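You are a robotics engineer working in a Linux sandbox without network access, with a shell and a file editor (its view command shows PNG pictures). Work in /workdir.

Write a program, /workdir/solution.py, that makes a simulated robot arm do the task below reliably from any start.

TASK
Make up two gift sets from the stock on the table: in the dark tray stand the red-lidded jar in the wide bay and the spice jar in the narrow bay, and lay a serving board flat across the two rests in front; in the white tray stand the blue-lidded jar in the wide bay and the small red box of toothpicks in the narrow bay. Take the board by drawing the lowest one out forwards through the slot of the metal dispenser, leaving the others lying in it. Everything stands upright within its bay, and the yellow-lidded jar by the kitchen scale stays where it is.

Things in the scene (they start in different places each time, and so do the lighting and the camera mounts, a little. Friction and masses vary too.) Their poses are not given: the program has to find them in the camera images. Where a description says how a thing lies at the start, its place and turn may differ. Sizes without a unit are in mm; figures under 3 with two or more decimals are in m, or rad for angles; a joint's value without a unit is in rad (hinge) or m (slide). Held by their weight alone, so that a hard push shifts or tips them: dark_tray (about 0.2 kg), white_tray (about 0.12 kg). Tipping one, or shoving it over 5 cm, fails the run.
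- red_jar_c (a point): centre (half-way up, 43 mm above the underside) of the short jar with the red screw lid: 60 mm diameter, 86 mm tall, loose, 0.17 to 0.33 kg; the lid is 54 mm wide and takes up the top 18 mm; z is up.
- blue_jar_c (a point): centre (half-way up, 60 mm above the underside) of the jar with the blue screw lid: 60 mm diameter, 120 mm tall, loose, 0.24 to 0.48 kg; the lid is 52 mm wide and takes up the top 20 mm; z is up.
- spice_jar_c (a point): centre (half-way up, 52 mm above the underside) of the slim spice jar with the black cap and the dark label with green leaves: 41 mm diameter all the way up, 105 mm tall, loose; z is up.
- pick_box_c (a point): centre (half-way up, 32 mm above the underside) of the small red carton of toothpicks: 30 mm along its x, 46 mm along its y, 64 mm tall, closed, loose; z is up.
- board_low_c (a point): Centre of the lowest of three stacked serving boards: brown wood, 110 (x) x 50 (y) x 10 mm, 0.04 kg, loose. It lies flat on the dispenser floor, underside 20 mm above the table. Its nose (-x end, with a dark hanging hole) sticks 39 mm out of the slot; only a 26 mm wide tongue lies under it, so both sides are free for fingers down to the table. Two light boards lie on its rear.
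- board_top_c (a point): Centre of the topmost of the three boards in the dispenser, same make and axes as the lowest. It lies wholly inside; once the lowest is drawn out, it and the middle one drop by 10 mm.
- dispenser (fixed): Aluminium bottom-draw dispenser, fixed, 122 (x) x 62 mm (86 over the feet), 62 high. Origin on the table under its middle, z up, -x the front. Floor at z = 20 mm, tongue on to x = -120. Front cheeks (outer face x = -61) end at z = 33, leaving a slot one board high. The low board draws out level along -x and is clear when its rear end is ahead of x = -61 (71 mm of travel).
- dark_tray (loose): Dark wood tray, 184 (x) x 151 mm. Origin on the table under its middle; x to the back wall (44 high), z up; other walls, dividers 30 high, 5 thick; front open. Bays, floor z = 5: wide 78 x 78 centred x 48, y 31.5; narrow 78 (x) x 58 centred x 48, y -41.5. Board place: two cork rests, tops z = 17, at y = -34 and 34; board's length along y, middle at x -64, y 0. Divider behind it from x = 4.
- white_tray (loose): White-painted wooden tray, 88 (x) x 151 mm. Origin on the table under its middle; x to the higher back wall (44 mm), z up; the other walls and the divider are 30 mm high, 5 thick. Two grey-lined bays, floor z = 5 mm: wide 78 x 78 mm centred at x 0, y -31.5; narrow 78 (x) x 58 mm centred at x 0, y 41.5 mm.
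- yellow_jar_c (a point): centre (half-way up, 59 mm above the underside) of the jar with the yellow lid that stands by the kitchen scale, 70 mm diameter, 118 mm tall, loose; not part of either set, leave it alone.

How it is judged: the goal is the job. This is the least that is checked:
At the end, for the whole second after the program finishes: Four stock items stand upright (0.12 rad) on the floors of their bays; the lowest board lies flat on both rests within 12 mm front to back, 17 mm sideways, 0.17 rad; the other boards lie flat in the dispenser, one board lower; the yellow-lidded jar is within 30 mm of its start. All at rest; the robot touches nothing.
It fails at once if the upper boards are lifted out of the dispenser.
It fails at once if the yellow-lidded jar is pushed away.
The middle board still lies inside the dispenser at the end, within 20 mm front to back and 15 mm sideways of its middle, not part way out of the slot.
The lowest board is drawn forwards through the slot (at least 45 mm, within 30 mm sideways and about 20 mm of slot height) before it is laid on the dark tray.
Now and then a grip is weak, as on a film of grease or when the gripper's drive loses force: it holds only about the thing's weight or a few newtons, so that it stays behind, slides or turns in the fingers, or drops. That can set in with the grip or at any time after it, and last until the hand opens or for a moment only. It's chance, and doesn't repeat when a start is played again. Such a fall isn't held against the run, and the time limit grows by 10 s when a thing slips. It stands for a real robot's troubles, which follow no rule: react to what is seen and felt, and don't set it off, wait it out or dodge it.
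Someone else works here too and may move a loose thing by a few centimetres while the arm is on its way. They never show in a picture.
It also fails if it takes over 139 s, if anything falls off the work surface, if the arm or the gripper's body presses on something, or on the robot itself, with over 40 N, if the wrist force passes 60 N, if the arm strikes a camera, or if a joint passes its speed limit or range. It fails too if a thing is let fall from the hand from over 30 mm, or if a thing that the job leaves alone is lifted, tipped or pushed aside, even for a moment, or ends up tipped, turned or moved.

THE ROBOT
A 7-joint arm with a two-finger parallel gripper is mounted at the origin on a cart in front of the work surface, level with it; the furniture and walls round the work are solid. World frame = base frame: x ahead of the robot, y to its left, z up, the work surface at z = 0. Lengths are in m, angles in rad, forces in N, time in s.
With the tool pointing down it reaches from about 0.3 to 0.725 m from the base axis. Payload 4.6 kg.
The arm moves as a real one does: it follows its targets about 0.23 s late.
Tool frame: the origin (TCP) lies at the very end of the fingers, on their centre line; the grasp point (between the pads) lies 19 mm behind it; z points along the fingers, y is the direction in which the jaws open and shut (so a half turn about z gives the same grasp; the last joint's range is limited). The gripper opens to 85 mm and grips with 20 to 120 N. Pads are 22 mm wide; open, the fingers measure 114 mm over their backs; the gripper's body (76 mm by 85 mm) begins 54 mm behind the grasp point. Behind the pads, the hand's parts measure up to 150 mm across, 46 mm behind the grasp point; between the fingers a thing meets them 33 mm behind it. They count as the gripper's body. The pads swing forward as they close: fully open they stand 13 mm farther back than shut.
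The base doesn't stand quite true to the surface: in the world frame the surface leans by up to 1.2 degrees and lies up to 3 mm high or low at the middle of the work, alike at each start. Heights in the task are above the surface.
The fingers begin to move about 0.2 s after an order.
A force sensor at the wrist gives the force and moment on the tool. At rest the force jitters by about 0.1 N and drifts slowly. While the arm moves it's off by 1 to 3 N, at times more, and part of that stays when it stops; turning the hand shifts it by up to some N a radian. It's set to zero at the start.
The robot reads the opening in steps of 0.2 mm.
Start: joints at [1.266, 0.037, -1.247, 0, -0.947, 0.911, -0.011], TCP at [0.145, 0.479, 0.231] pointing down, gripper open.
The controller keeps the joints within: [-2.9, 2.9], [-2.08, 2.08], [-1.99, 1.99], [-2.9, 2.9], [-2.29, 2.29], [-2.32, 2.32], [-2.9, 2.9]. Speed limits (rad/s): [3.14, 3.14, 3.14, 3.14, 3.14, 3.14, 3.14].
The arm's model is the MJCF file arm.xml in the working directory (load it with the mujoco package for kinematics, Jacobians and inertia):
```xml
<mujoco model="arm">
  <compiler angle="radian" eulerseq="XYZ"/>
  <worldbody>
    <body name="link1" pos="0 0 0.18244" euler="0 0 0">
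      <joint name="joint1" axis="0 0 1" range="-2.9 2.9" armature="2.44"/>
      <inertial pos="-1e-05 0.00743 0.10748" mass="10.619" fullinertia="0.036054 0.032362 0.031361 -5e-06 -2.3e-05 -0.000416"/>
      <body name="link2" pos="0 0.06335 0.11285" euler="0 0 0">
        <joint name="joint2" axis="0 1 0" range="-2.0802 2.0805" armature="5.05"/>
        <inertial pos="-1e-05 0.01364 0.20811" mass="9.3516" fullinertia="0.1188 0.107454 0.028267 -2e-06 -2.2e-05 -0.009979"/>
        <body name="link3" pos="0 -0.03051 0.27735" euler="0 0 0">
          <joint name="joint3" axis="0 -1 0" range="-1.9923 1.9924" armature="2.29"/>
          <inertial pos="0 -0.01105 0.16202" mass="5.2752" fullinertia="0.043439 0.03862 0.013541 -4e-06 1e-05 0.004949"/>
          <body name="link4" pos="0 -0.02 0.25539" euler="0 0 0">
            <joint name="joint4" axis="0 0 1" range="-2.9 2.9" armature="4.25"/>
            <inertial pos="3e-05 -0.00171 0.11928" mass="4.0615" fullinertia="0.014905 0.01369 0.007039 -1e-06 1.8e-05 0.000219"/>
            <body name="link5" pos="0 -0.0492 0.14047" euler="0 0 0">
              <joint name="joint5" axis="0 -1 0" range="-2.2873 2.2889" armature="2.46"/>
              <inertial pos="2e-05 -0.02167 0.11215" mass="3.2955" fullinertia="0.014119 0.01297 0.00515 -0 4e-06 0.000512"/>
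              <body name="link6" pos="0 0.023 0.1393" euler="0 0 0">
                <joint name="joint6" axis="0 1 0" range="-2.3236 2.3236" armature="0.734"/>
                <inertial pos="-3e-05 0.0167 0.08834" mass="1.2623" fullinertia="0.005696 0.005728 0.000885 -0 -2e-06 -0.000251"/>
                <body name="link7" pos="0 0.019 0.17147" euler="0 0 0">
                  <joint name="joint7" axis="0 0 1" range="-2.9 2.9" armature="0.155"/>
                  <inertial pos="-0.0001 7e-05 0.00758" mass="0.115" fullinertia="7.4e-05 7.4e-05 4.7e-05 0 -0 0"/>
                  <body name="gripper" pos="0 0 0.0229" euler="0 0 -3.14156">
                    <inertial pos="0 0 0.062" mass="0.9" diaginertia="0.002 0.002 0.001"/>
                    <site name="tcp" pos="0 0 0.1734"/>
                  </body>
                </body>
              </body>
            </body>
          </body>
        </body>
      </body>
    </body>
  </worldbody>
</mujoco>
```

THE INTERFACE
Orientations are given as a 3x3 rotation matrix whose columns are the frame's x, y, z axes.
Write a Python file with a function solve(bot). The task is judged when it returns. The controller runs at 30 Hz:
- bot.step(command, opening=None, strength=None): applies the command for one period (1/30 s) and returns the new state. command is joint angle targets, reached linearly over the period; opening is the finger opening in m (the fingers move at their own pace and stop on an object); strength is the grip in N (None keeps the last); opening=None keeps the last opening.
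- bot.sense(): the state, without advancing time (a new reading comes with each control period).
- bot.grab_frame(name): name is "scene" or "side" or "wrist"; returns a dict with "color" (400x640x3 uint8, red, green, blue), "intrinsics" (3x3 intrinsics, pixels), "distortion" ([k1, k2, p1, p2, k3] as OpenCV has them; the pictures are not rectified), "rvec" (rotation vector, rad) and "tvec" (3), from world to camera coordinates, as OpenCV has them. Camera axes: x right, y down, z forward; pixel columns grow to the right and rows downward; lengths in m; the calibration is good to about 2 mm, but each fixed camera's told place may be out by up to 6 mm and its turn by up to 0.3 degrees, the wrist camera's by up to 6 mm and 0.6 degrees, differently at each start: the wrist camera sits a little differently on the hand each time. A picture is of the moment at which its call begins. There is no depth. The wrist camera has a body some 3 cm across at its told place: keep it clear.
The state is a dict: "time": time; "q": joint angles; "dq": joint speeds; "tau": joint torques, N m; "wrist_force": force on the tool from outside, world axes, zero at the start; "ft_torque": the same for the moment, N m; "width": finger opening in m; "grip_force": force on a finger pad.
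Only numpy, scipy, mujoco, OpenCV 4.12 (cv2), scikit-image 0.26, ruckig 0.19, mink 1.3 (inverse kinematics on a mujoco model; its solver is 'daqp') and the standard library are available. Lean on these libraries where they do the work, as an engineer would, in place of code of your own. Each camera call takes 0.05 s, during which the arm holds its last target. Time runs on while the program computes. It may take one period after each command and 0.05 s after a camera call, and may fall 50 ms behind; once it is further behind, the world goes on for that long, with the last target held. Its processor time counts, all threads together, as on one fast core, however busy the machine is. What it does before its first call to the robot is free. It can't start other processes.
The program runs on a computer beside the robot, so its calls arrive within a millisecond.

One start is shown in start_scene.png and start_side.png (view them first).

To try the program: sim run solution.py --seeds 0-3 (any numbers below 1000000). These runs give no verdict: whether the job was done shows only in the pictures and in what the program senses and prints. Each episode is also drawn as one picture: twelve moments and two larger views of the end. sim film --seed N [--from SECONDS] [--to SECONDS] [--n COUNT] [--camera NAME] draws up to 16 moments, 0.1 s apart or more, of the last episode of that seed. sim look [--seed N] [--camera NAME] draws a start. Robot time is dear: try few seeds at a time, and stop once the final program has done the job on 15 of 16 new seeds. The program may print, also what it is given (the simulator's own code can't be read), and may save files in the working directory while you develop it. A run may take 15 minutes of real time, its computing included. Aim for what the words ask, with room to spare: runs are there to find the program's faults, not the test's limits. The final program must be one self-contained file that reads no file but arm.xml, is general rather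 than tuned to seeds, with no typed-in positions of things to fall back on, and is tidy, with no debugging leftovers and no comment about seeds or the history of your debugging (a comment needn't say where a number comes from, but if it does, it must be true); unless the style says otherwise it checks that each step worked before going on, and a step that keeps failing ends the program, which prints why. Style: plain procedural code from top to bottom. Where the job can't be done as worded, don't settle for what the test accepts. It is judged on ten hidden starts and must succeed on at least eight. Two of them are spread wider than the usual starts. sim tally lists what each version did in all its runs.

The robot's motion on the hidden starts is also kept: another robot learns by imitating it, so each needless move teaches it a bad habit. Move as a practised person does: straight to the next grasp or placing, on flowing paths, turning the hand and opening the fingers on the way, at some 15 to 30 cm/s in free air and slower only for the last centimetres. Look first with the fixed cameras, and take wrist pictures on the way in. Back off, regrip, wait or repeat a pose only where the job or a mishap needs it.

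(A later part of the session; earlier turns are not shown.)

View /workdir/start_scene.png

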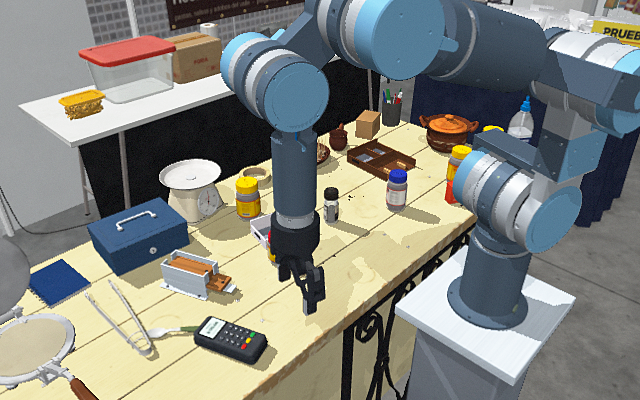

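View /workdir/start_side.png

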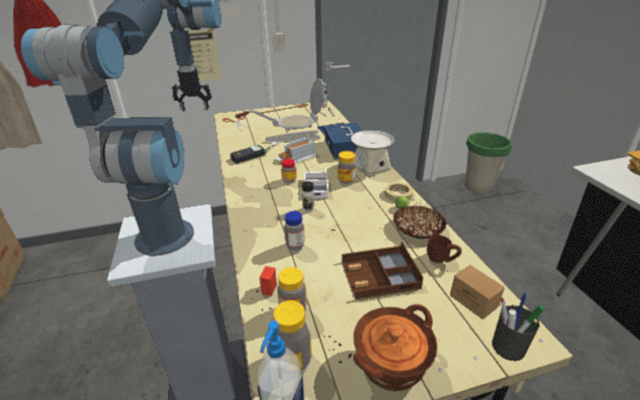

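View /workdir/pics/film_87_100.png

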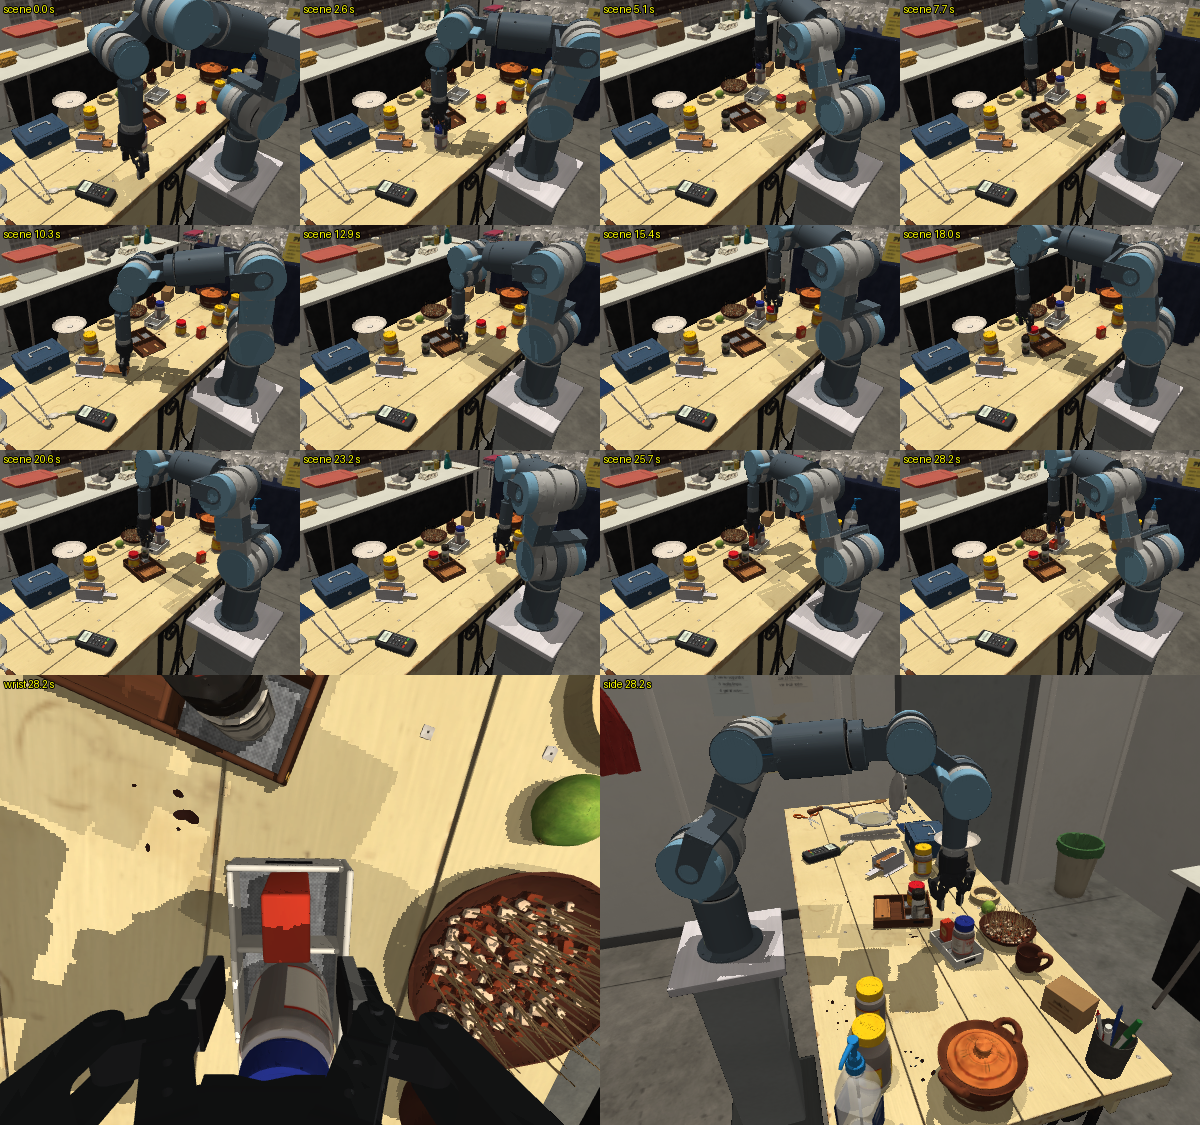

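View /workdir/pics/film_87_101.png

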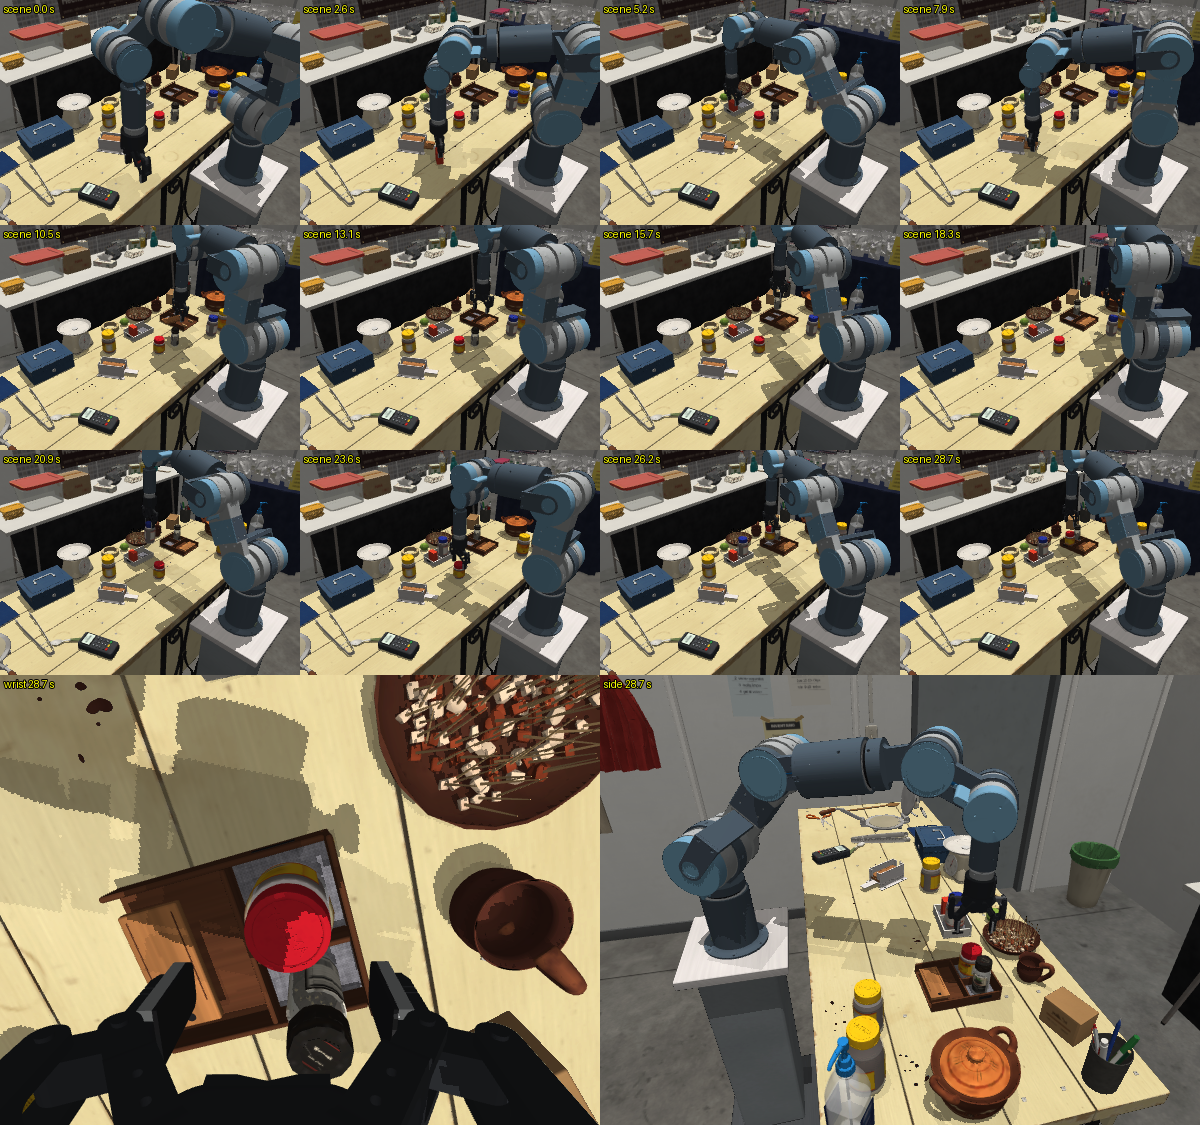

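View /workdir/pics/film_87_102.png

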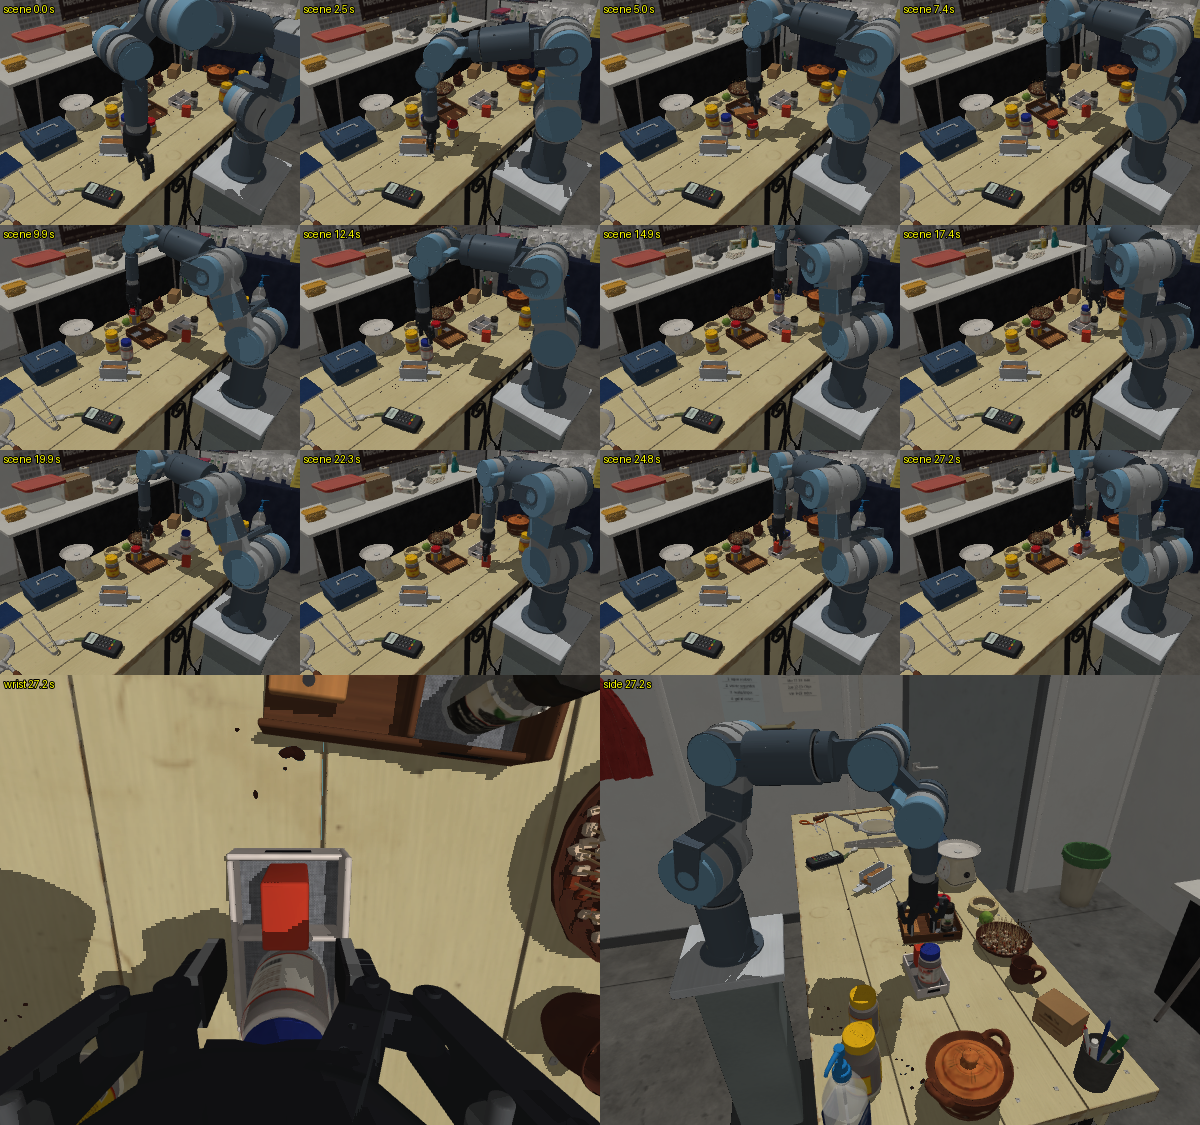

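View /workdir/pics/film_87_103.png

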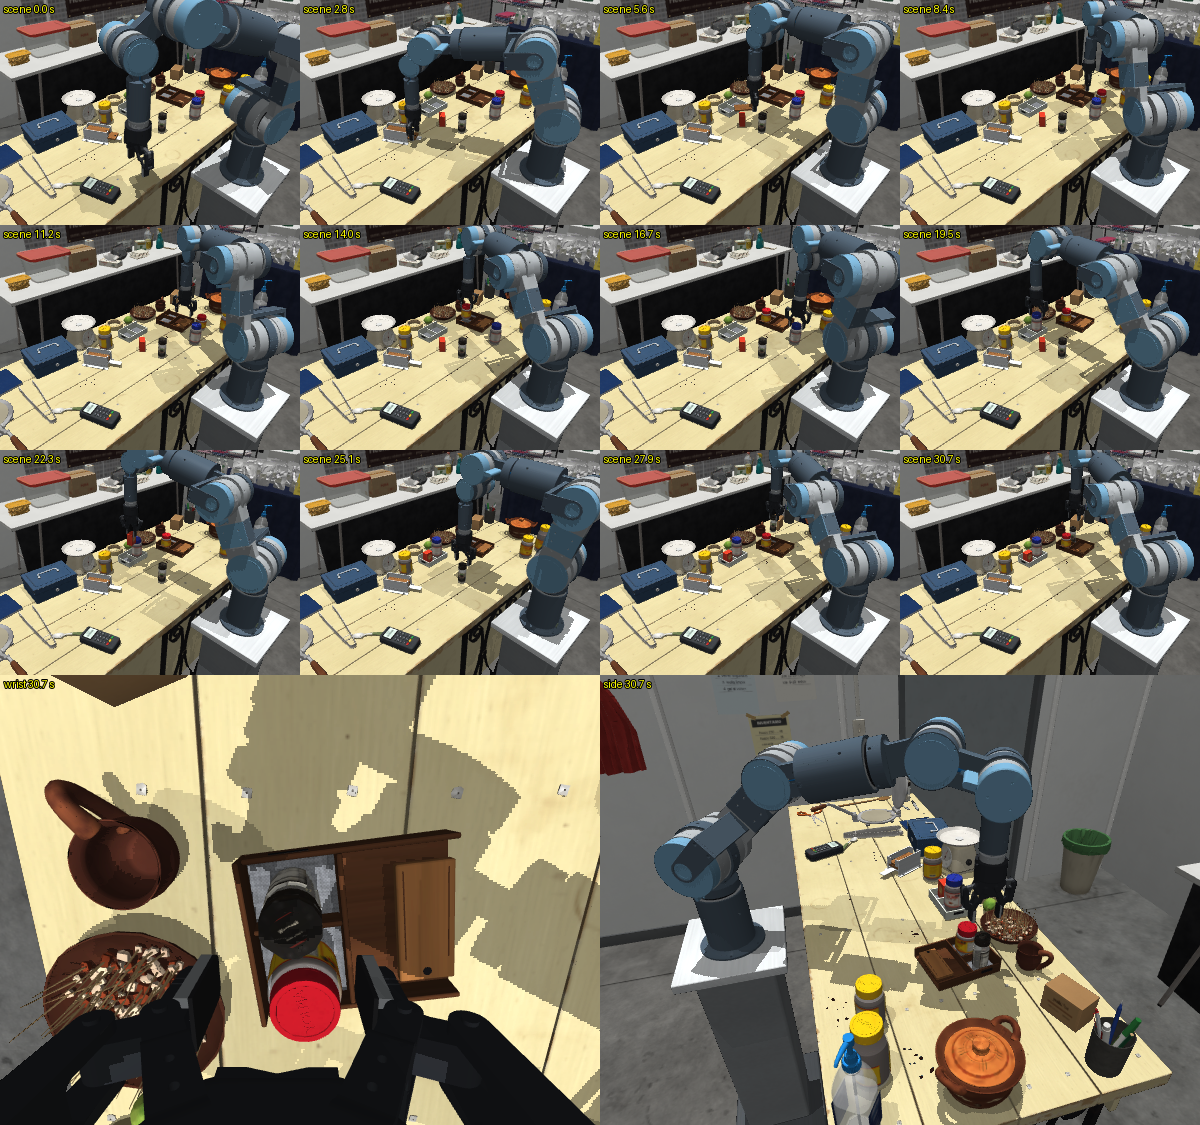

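```bash
cd /workdir && sim run solution.py --seeds 104-107
```

```text
seed 104: ran (27.0 s, 0.63 s of it while the program computed)
  peaks (forces smoothed over 0.04 s; joint_speed as a share of its limit): {'wrist_N': 17.64, 'joint_speed': 0.5}
  printed:
    Both gift sets are made up after 25.7 s.
seed 105: ran (26.97 s, 0.49 s of it while the program computed)
  peaks (forces smoothed over 0.04 s; joint_speed as a share of its limit): {'wrist_N': 18.52, 'joint_speed': 0.56}; upsets: ['red_jar was moved 29 mm at 7.0 s']
  printed:
    Both gift sets are made up after 25.7 s.
seed 106: ran (28.92 s, 0.58 s of it while the program computed)
  peaks (forces smoothed over 0.04 s; joint_speed as a share of its limit): {'wrist_N': 17.57, 'joint_speed': 0.58}
  printed:
    Both gift sets are made up after 27.6 s.
seed 107: ran (26.37 s, 0.59 s of it while the program computed)
  peaks (forces smoothed over 0.04 s; joint_speed as a share of its limit): {'wrist_N': 16.76, 'joint_speed': 0.58}
  printed:
    Both gift sets are made up after 25.1 s.
seed 104 drawn, picture: /workdir/pics/film_91_104.png
seed 105 drawn, picture: /workdir/pics/film_91_105.png
seed 106 drawn, picture: /workdir/pics/film_91_106.png
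seed 107 drawn, picture: /workdir/pics/film_91_107.png
4 run
```

```bash
cd /workdir && cat > dev/ends.py <<'EOF'
import sys,glob,cv2,numpy as np
rows=[]
for s in sys.argv[1:]:
    f=max(glob.glob(f'pics/film_*_{s}.png'),key=lambda p:int(p.split('_')[1]))
    im=cv2.imread(f)
    end=cv2.resize(im[450:675,900:1200][40:190,40:260],(660,450),interpolation=cv2.INTER_CUBIC)
    side=cv2.resize(im[800:1025,780:1080],(600,450),interpolation=cv2.INTER_CUBIC)
    r=np.hstack([im[675:,:600],side,end]);cv2.putText(r,s,(10,60),0,1.2,(255,0,255),3);rows.append(r)
cv2.imwrite('pics/ends.png',np.vstack(rows))
EOF
python dev/ends.py 104 105 106 107
```

View /workdir/pics/ends.png

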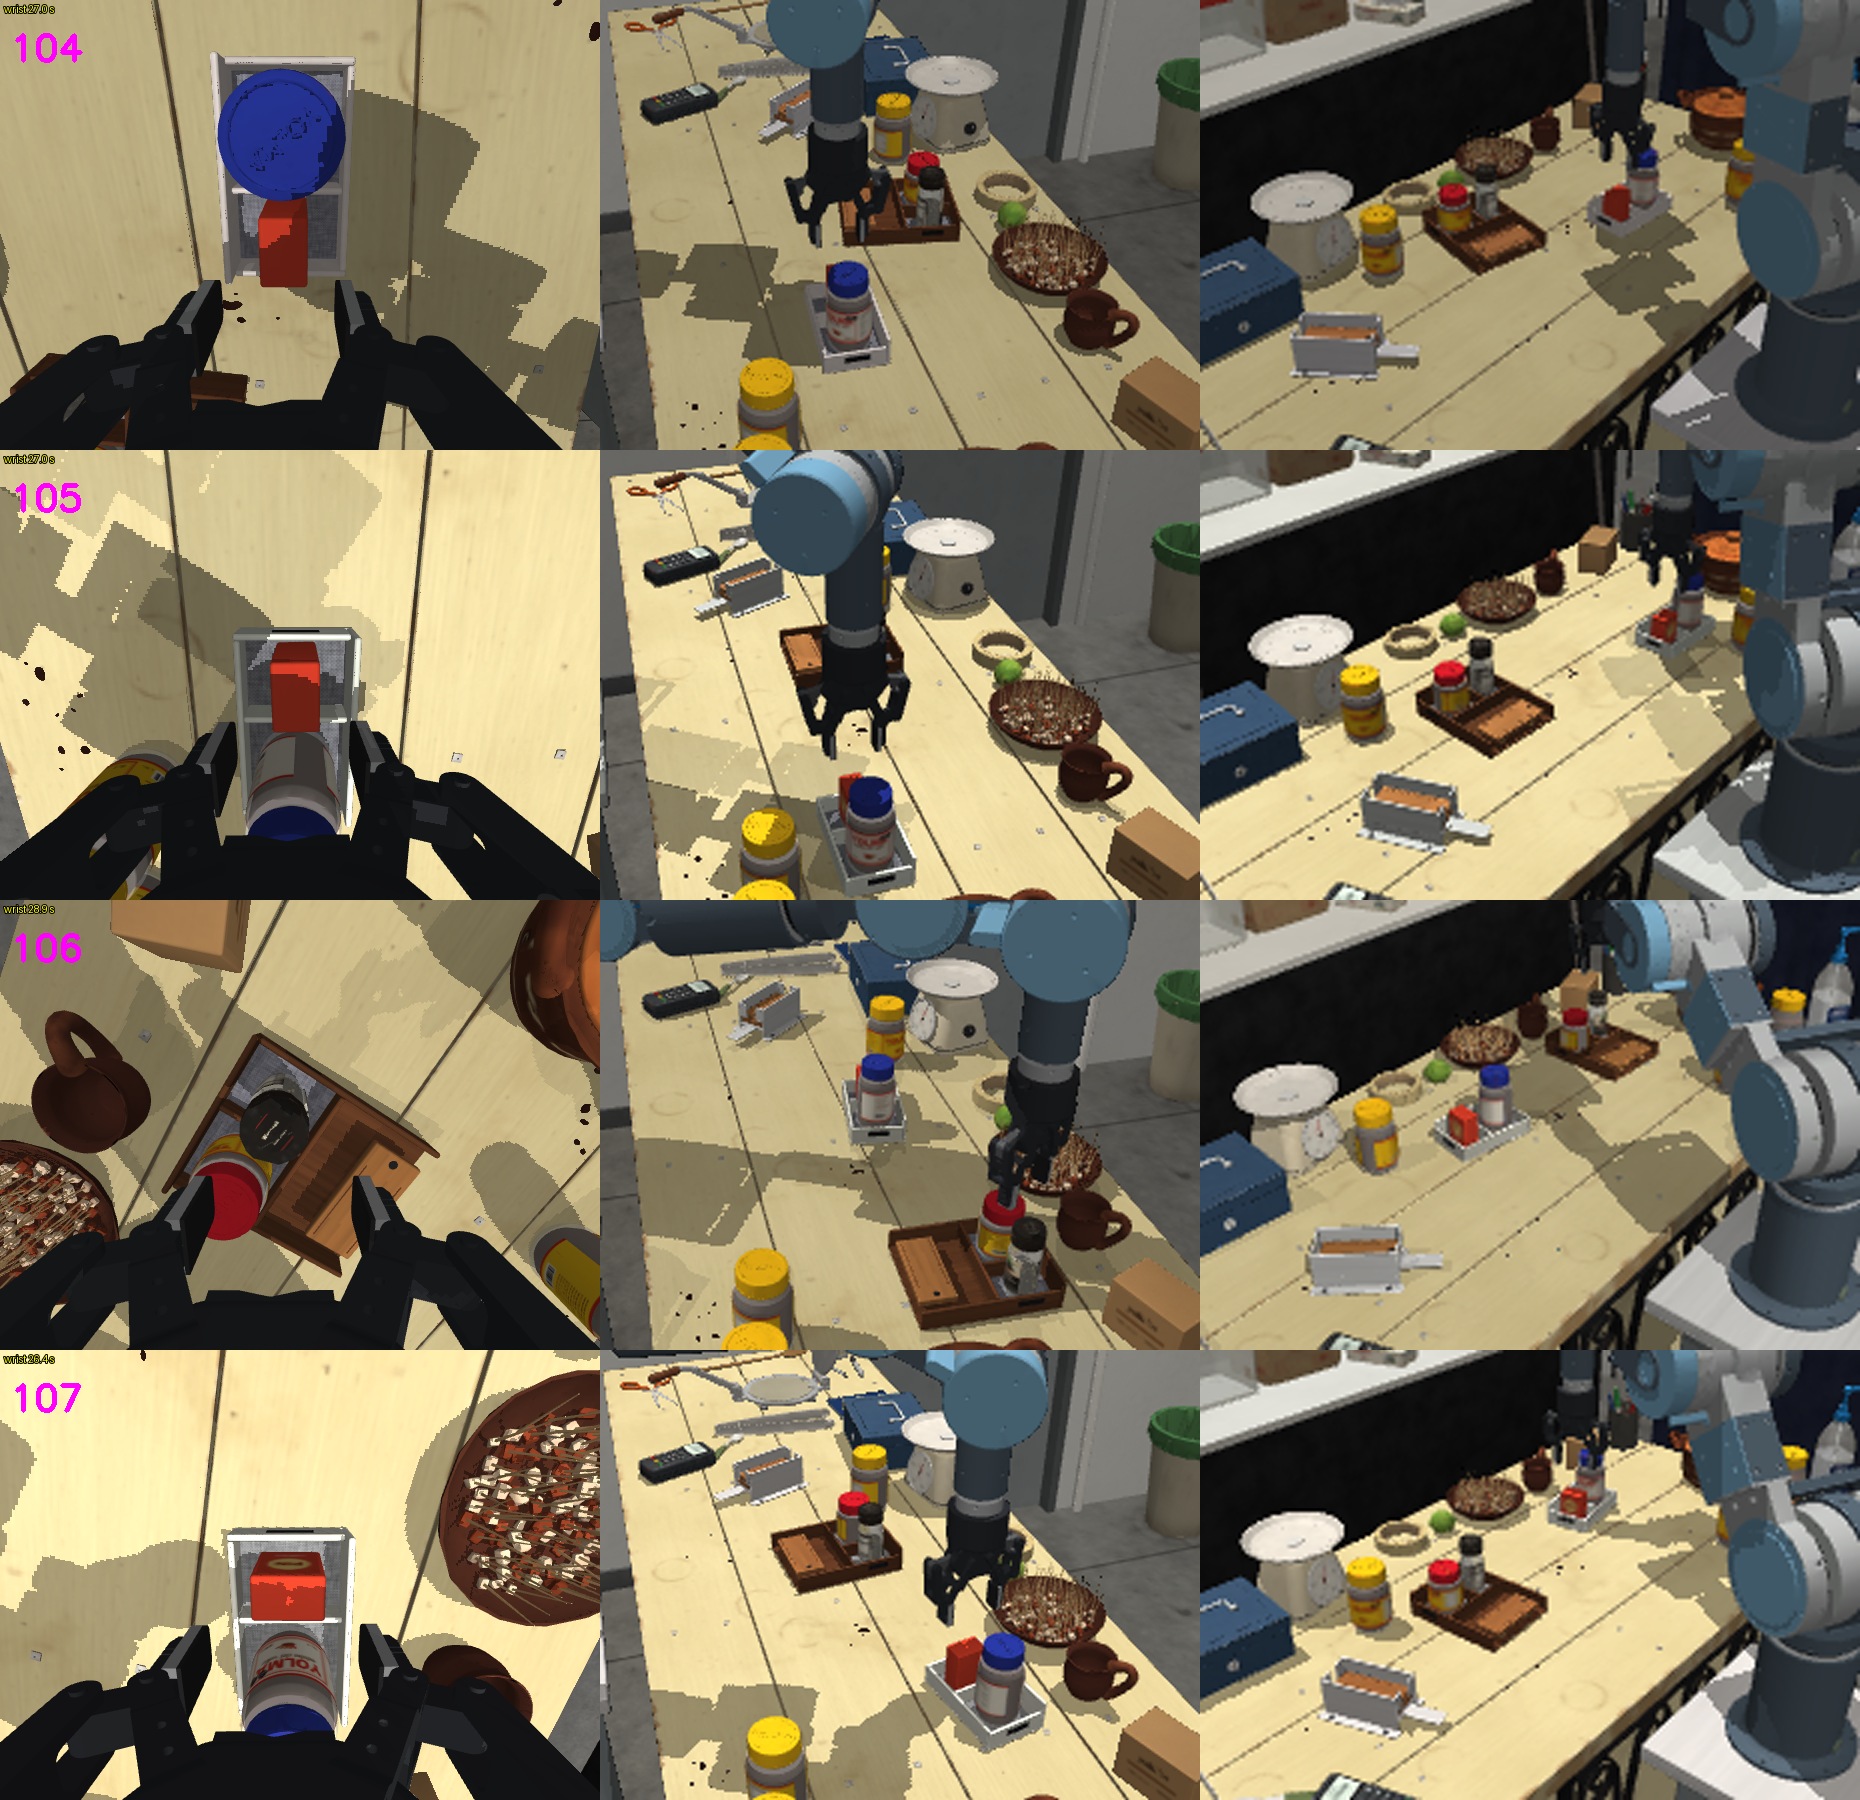

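```bash
cd /workdir && sim run solution.py --seeds 108-111 && python dev/ends.py 108 109 110 111
```

View /workdir/pics/ends.png

```text
seed 108: ran (26.25 s, 0.6 s of it while the program computed)
  peaks (forces smoothed over 0.04 s; joint_speed as a share of its limit): {'wrist_N': 17.3, 'joint_speed': 0.47}; upsets: ['red_jar was moved 27 mm at 7.4 s']
  printed:
    Both gift sets are made up after 24.9 s.
seed 109: ran (28.63 s, 0.65 s of it while the program computed)
  peaks (forces smoothed over 0.04 s; joint_speed as a share of its limit): {'wrist_N': 17.88, 'joint_speed': 0.4}
  printed:
    Both gift sets are made up after 27.3 s.
seed 110: ran (31.01 s, 0.62 s of it while the program computed)
  peaks (forces smoothed over 0.04 s; joint_speed as a share of its limit): {'wrist_N': 18.38, 'joint_speed': 0.48}
  printed:
    Both gift sets are made up after 29.7 s.
seed 111: ran (28.03 s, 0.57 s of it while the program computed)
  peaks (forces smoothed over 0.04 s; joint_speed as a share of its limit): {'wrist_N': 20.78, 'joint_speed': 0.53}
  printed:
    17.4 s, pick_box: the grip is failing
    Both gift sets are made up after 26.7 s.
seed 108 drawn, picture: /workdir/pics/film_95_108.png
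seed 109 drawn, picture: /workdir/pics/film_95_109.png
seed 110 drawn, picture: /workdir/pics/film_95_110.png
seed 111 drawn, picture: /workdir/pics/film_95_111.png
4 run
```

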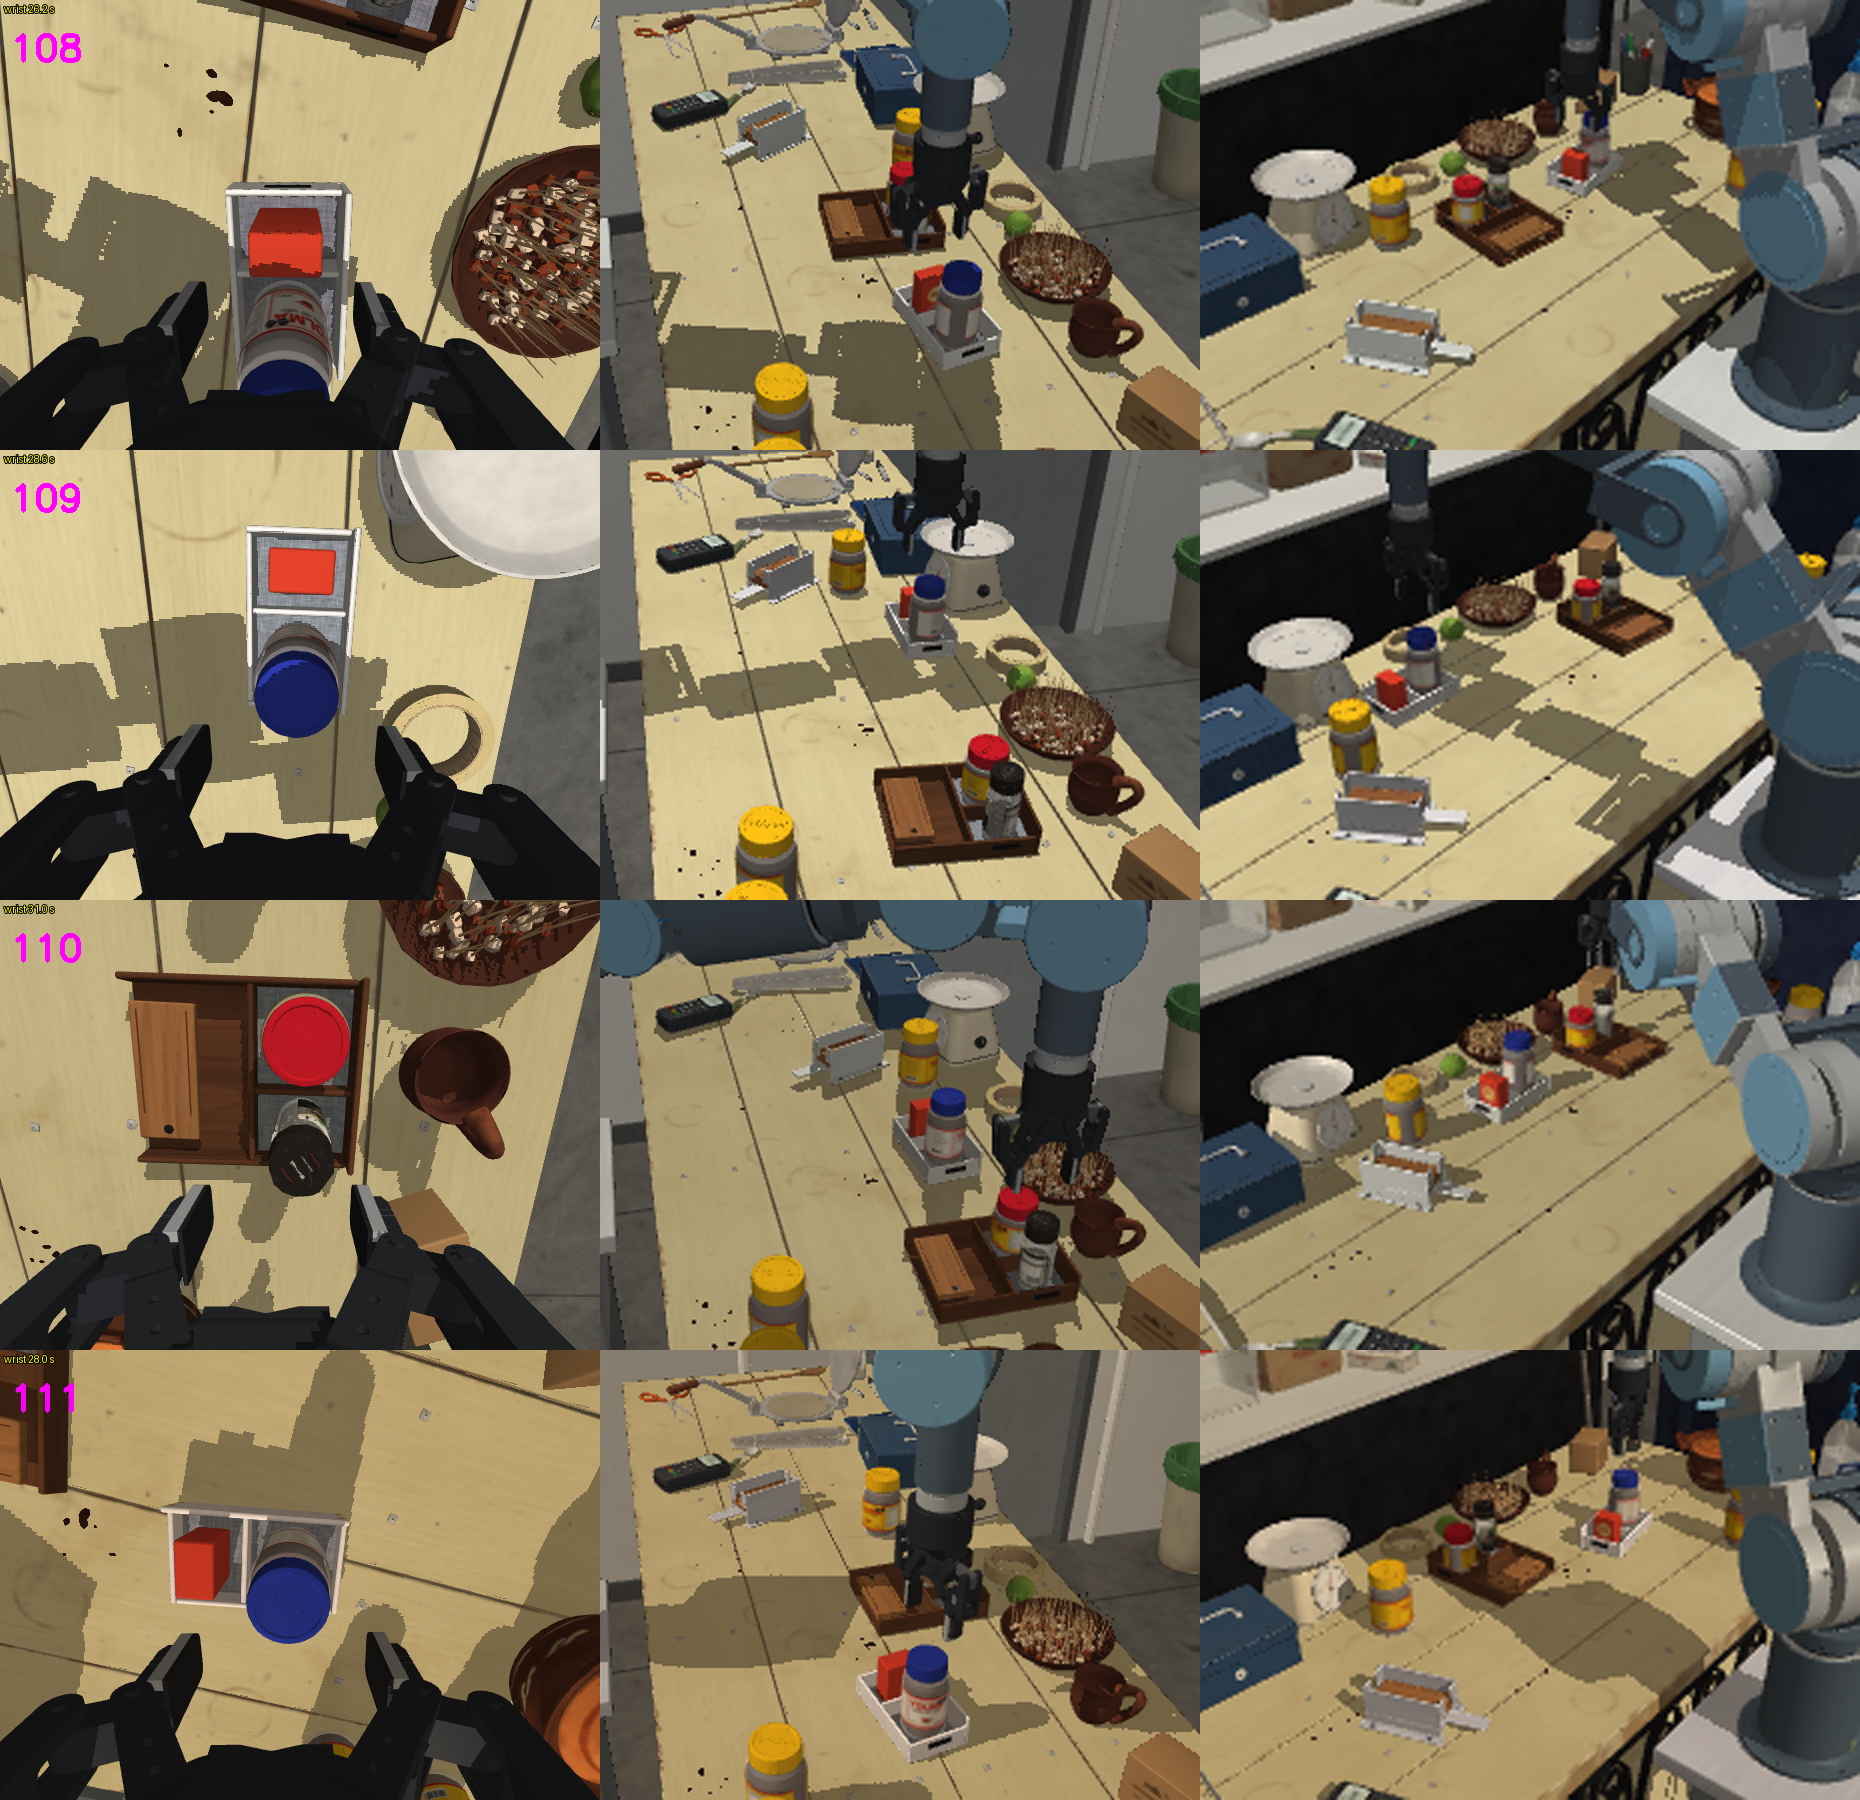

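```bash
cd /workdir && sim run solution.py --seeds 112-115 && python dev/ends.py 112 113 114 115; sim tally | tail -25; md5sum solution.py; wc -l solution.py
```

View /workdir/pics/ends.png

```text
seed 112: ran (31.83 s, 0.47 s of it while the program computed)
  peaks (forces smoothed over 0.04 s; joint_speed as a share of its limit): {'wrist_N': 18.42, 'joint_speed': 0.46}
  printed:
    10.2 s, board: the grip is failing
    Both gift sets are made up after 30.5 s.
seed 113: ran (25.08 s, 0.53 s of it while the program computed)
  peaks (forces smoothed over 0.04 s; joint_speed as a share of its limit): {'wrist_N': 17.4, 'joint_speed': 0.54}
  printed:
    Both gift sets are made up after 23.8 s.
seed 114: ran (32.35 s, 0.58 s of it while the program computed)
  peaks (forces smoothed over 0.04 s; joint_speed as a share of its limit): {'wrist_N': 18.19, 'joint_speed': 0.42}
  printed:
    19.5 s, pick_box: the grip is failing
    26.2 s, blue_jar: it slipped out of the fingers
    Both gift sets are made up after 31.1 s.
seed 115: ran (28.26 s, 0.47 s of it while the program computed)
  peaks (forces smoothed over 0.04 s; joint_speed as a share of its limit): {'wrist_N': 19.97, 'joint_speed': 0.49}
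  printed:
    Both gift sets are made up after 27.0 s.
seed 112 drawn, picture: /workdir/pics/film_99_112.png
seed 113 drawn, picture: /workdir/pics/film_99_113.png
seed 114 drawn, picture: /workdir/pics/film_99_114.png
seed 115 drawn, picture: /workdir/pics/film_99_115.png
4 run
versions 1-1: 20 runs
version 2, dev/survey.py: 1 runs, on seeds 2; peak wrist force 61 N, highest fall 0 mm, largest shift of a thing to be left alone 0 mm
version 3, dev/survey.py: 1 runs, on seeds 2; peak wrist force 6 N, highest fall 0 mm, largest shift of a thing to be left alone 0 mm
version 4, dev/probe.py: 1 runs, on seeds 5; peak wrist force 8 N, highest fall 0 mm, largest shift of a thing to be left alone 0 mm
version 5, dev/rec.py: 3 runs, on seeds 2; peak wrist force 17 N, highest fall 1 mm, largest shift of a thing to be left alone 10 mm
version 6, dev/rec.py: 3 runs, on seeds 2; peak wrist force 63 N, highest fall 1 mm, largest shift of a thing to be left alone 10 mm
version 7, dev/rec.py: 43 runs, on seeds 0-33; peak wrist force 62 N, highest fall 8 mm, largest shift of a thing to be left alone 17 mm
version 8, dev/sab.py: 2 runs, on seeds 8; peak wrist force 68 N, highest fall 14 mm, largest shift of a thing to be left alone 14 mm
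version 9, dev/sab.py: 1 runs, on seeds 8; peak wrist force 63 N, highest fall 12 mm, largest shift of a thing to be left alone 10 mm
version 10, dev/sab.py: 2 runs, on seeds 5; peak wrist force 73 N, highest fall 18 mm, largest shift of a thing to be left alone 10 mm
version 11, dev/sab.py: 1 runs, on seeds 12; peak wrist force 93 N, highest fall 5 mm, largest shift of a thing to be left alone 10 mm
version 12, dev/sab.py: 5 runs, on seeds 12,34; peak wrist force 63 N, highest fall 15 mm, largest shift of a thing to be left alone 10 mm
version 13, solution.py as it stands: 16 runs, on seeds 100-115; peak wrist force 21 N, highest fall 2 mm, largest shift of a thing to be left alone 10 mm
a35b2d991f3d2c1d018494c47342e06b  solution.py
1561 solution.py
```

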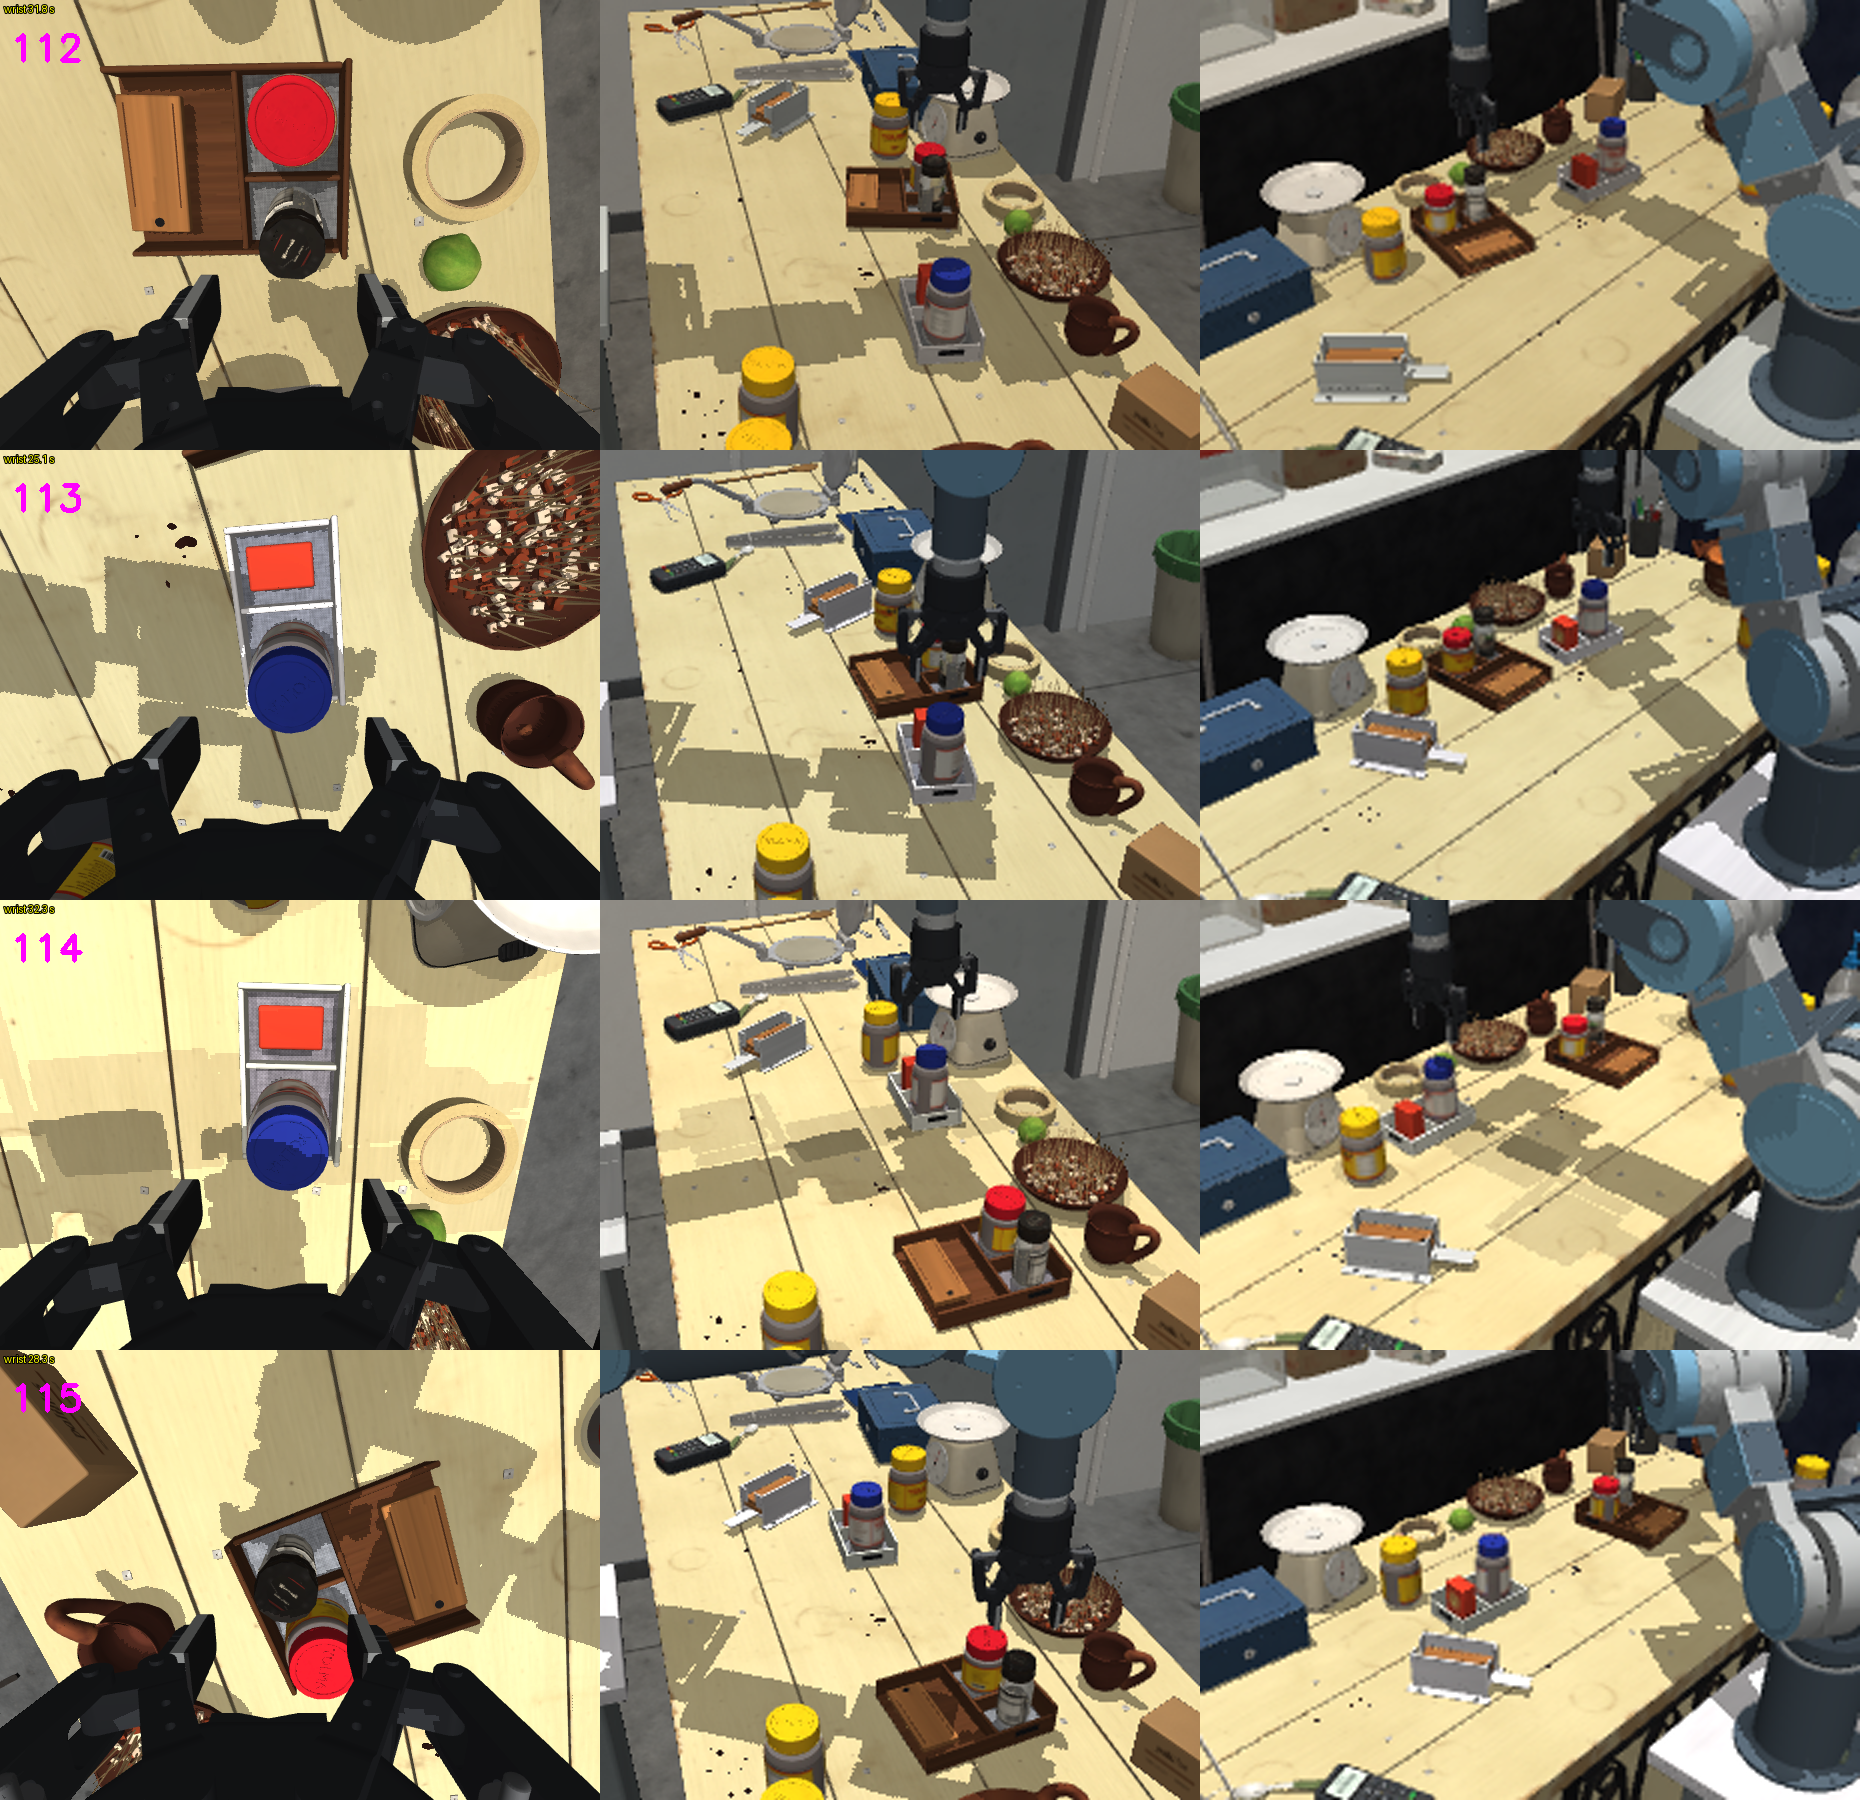

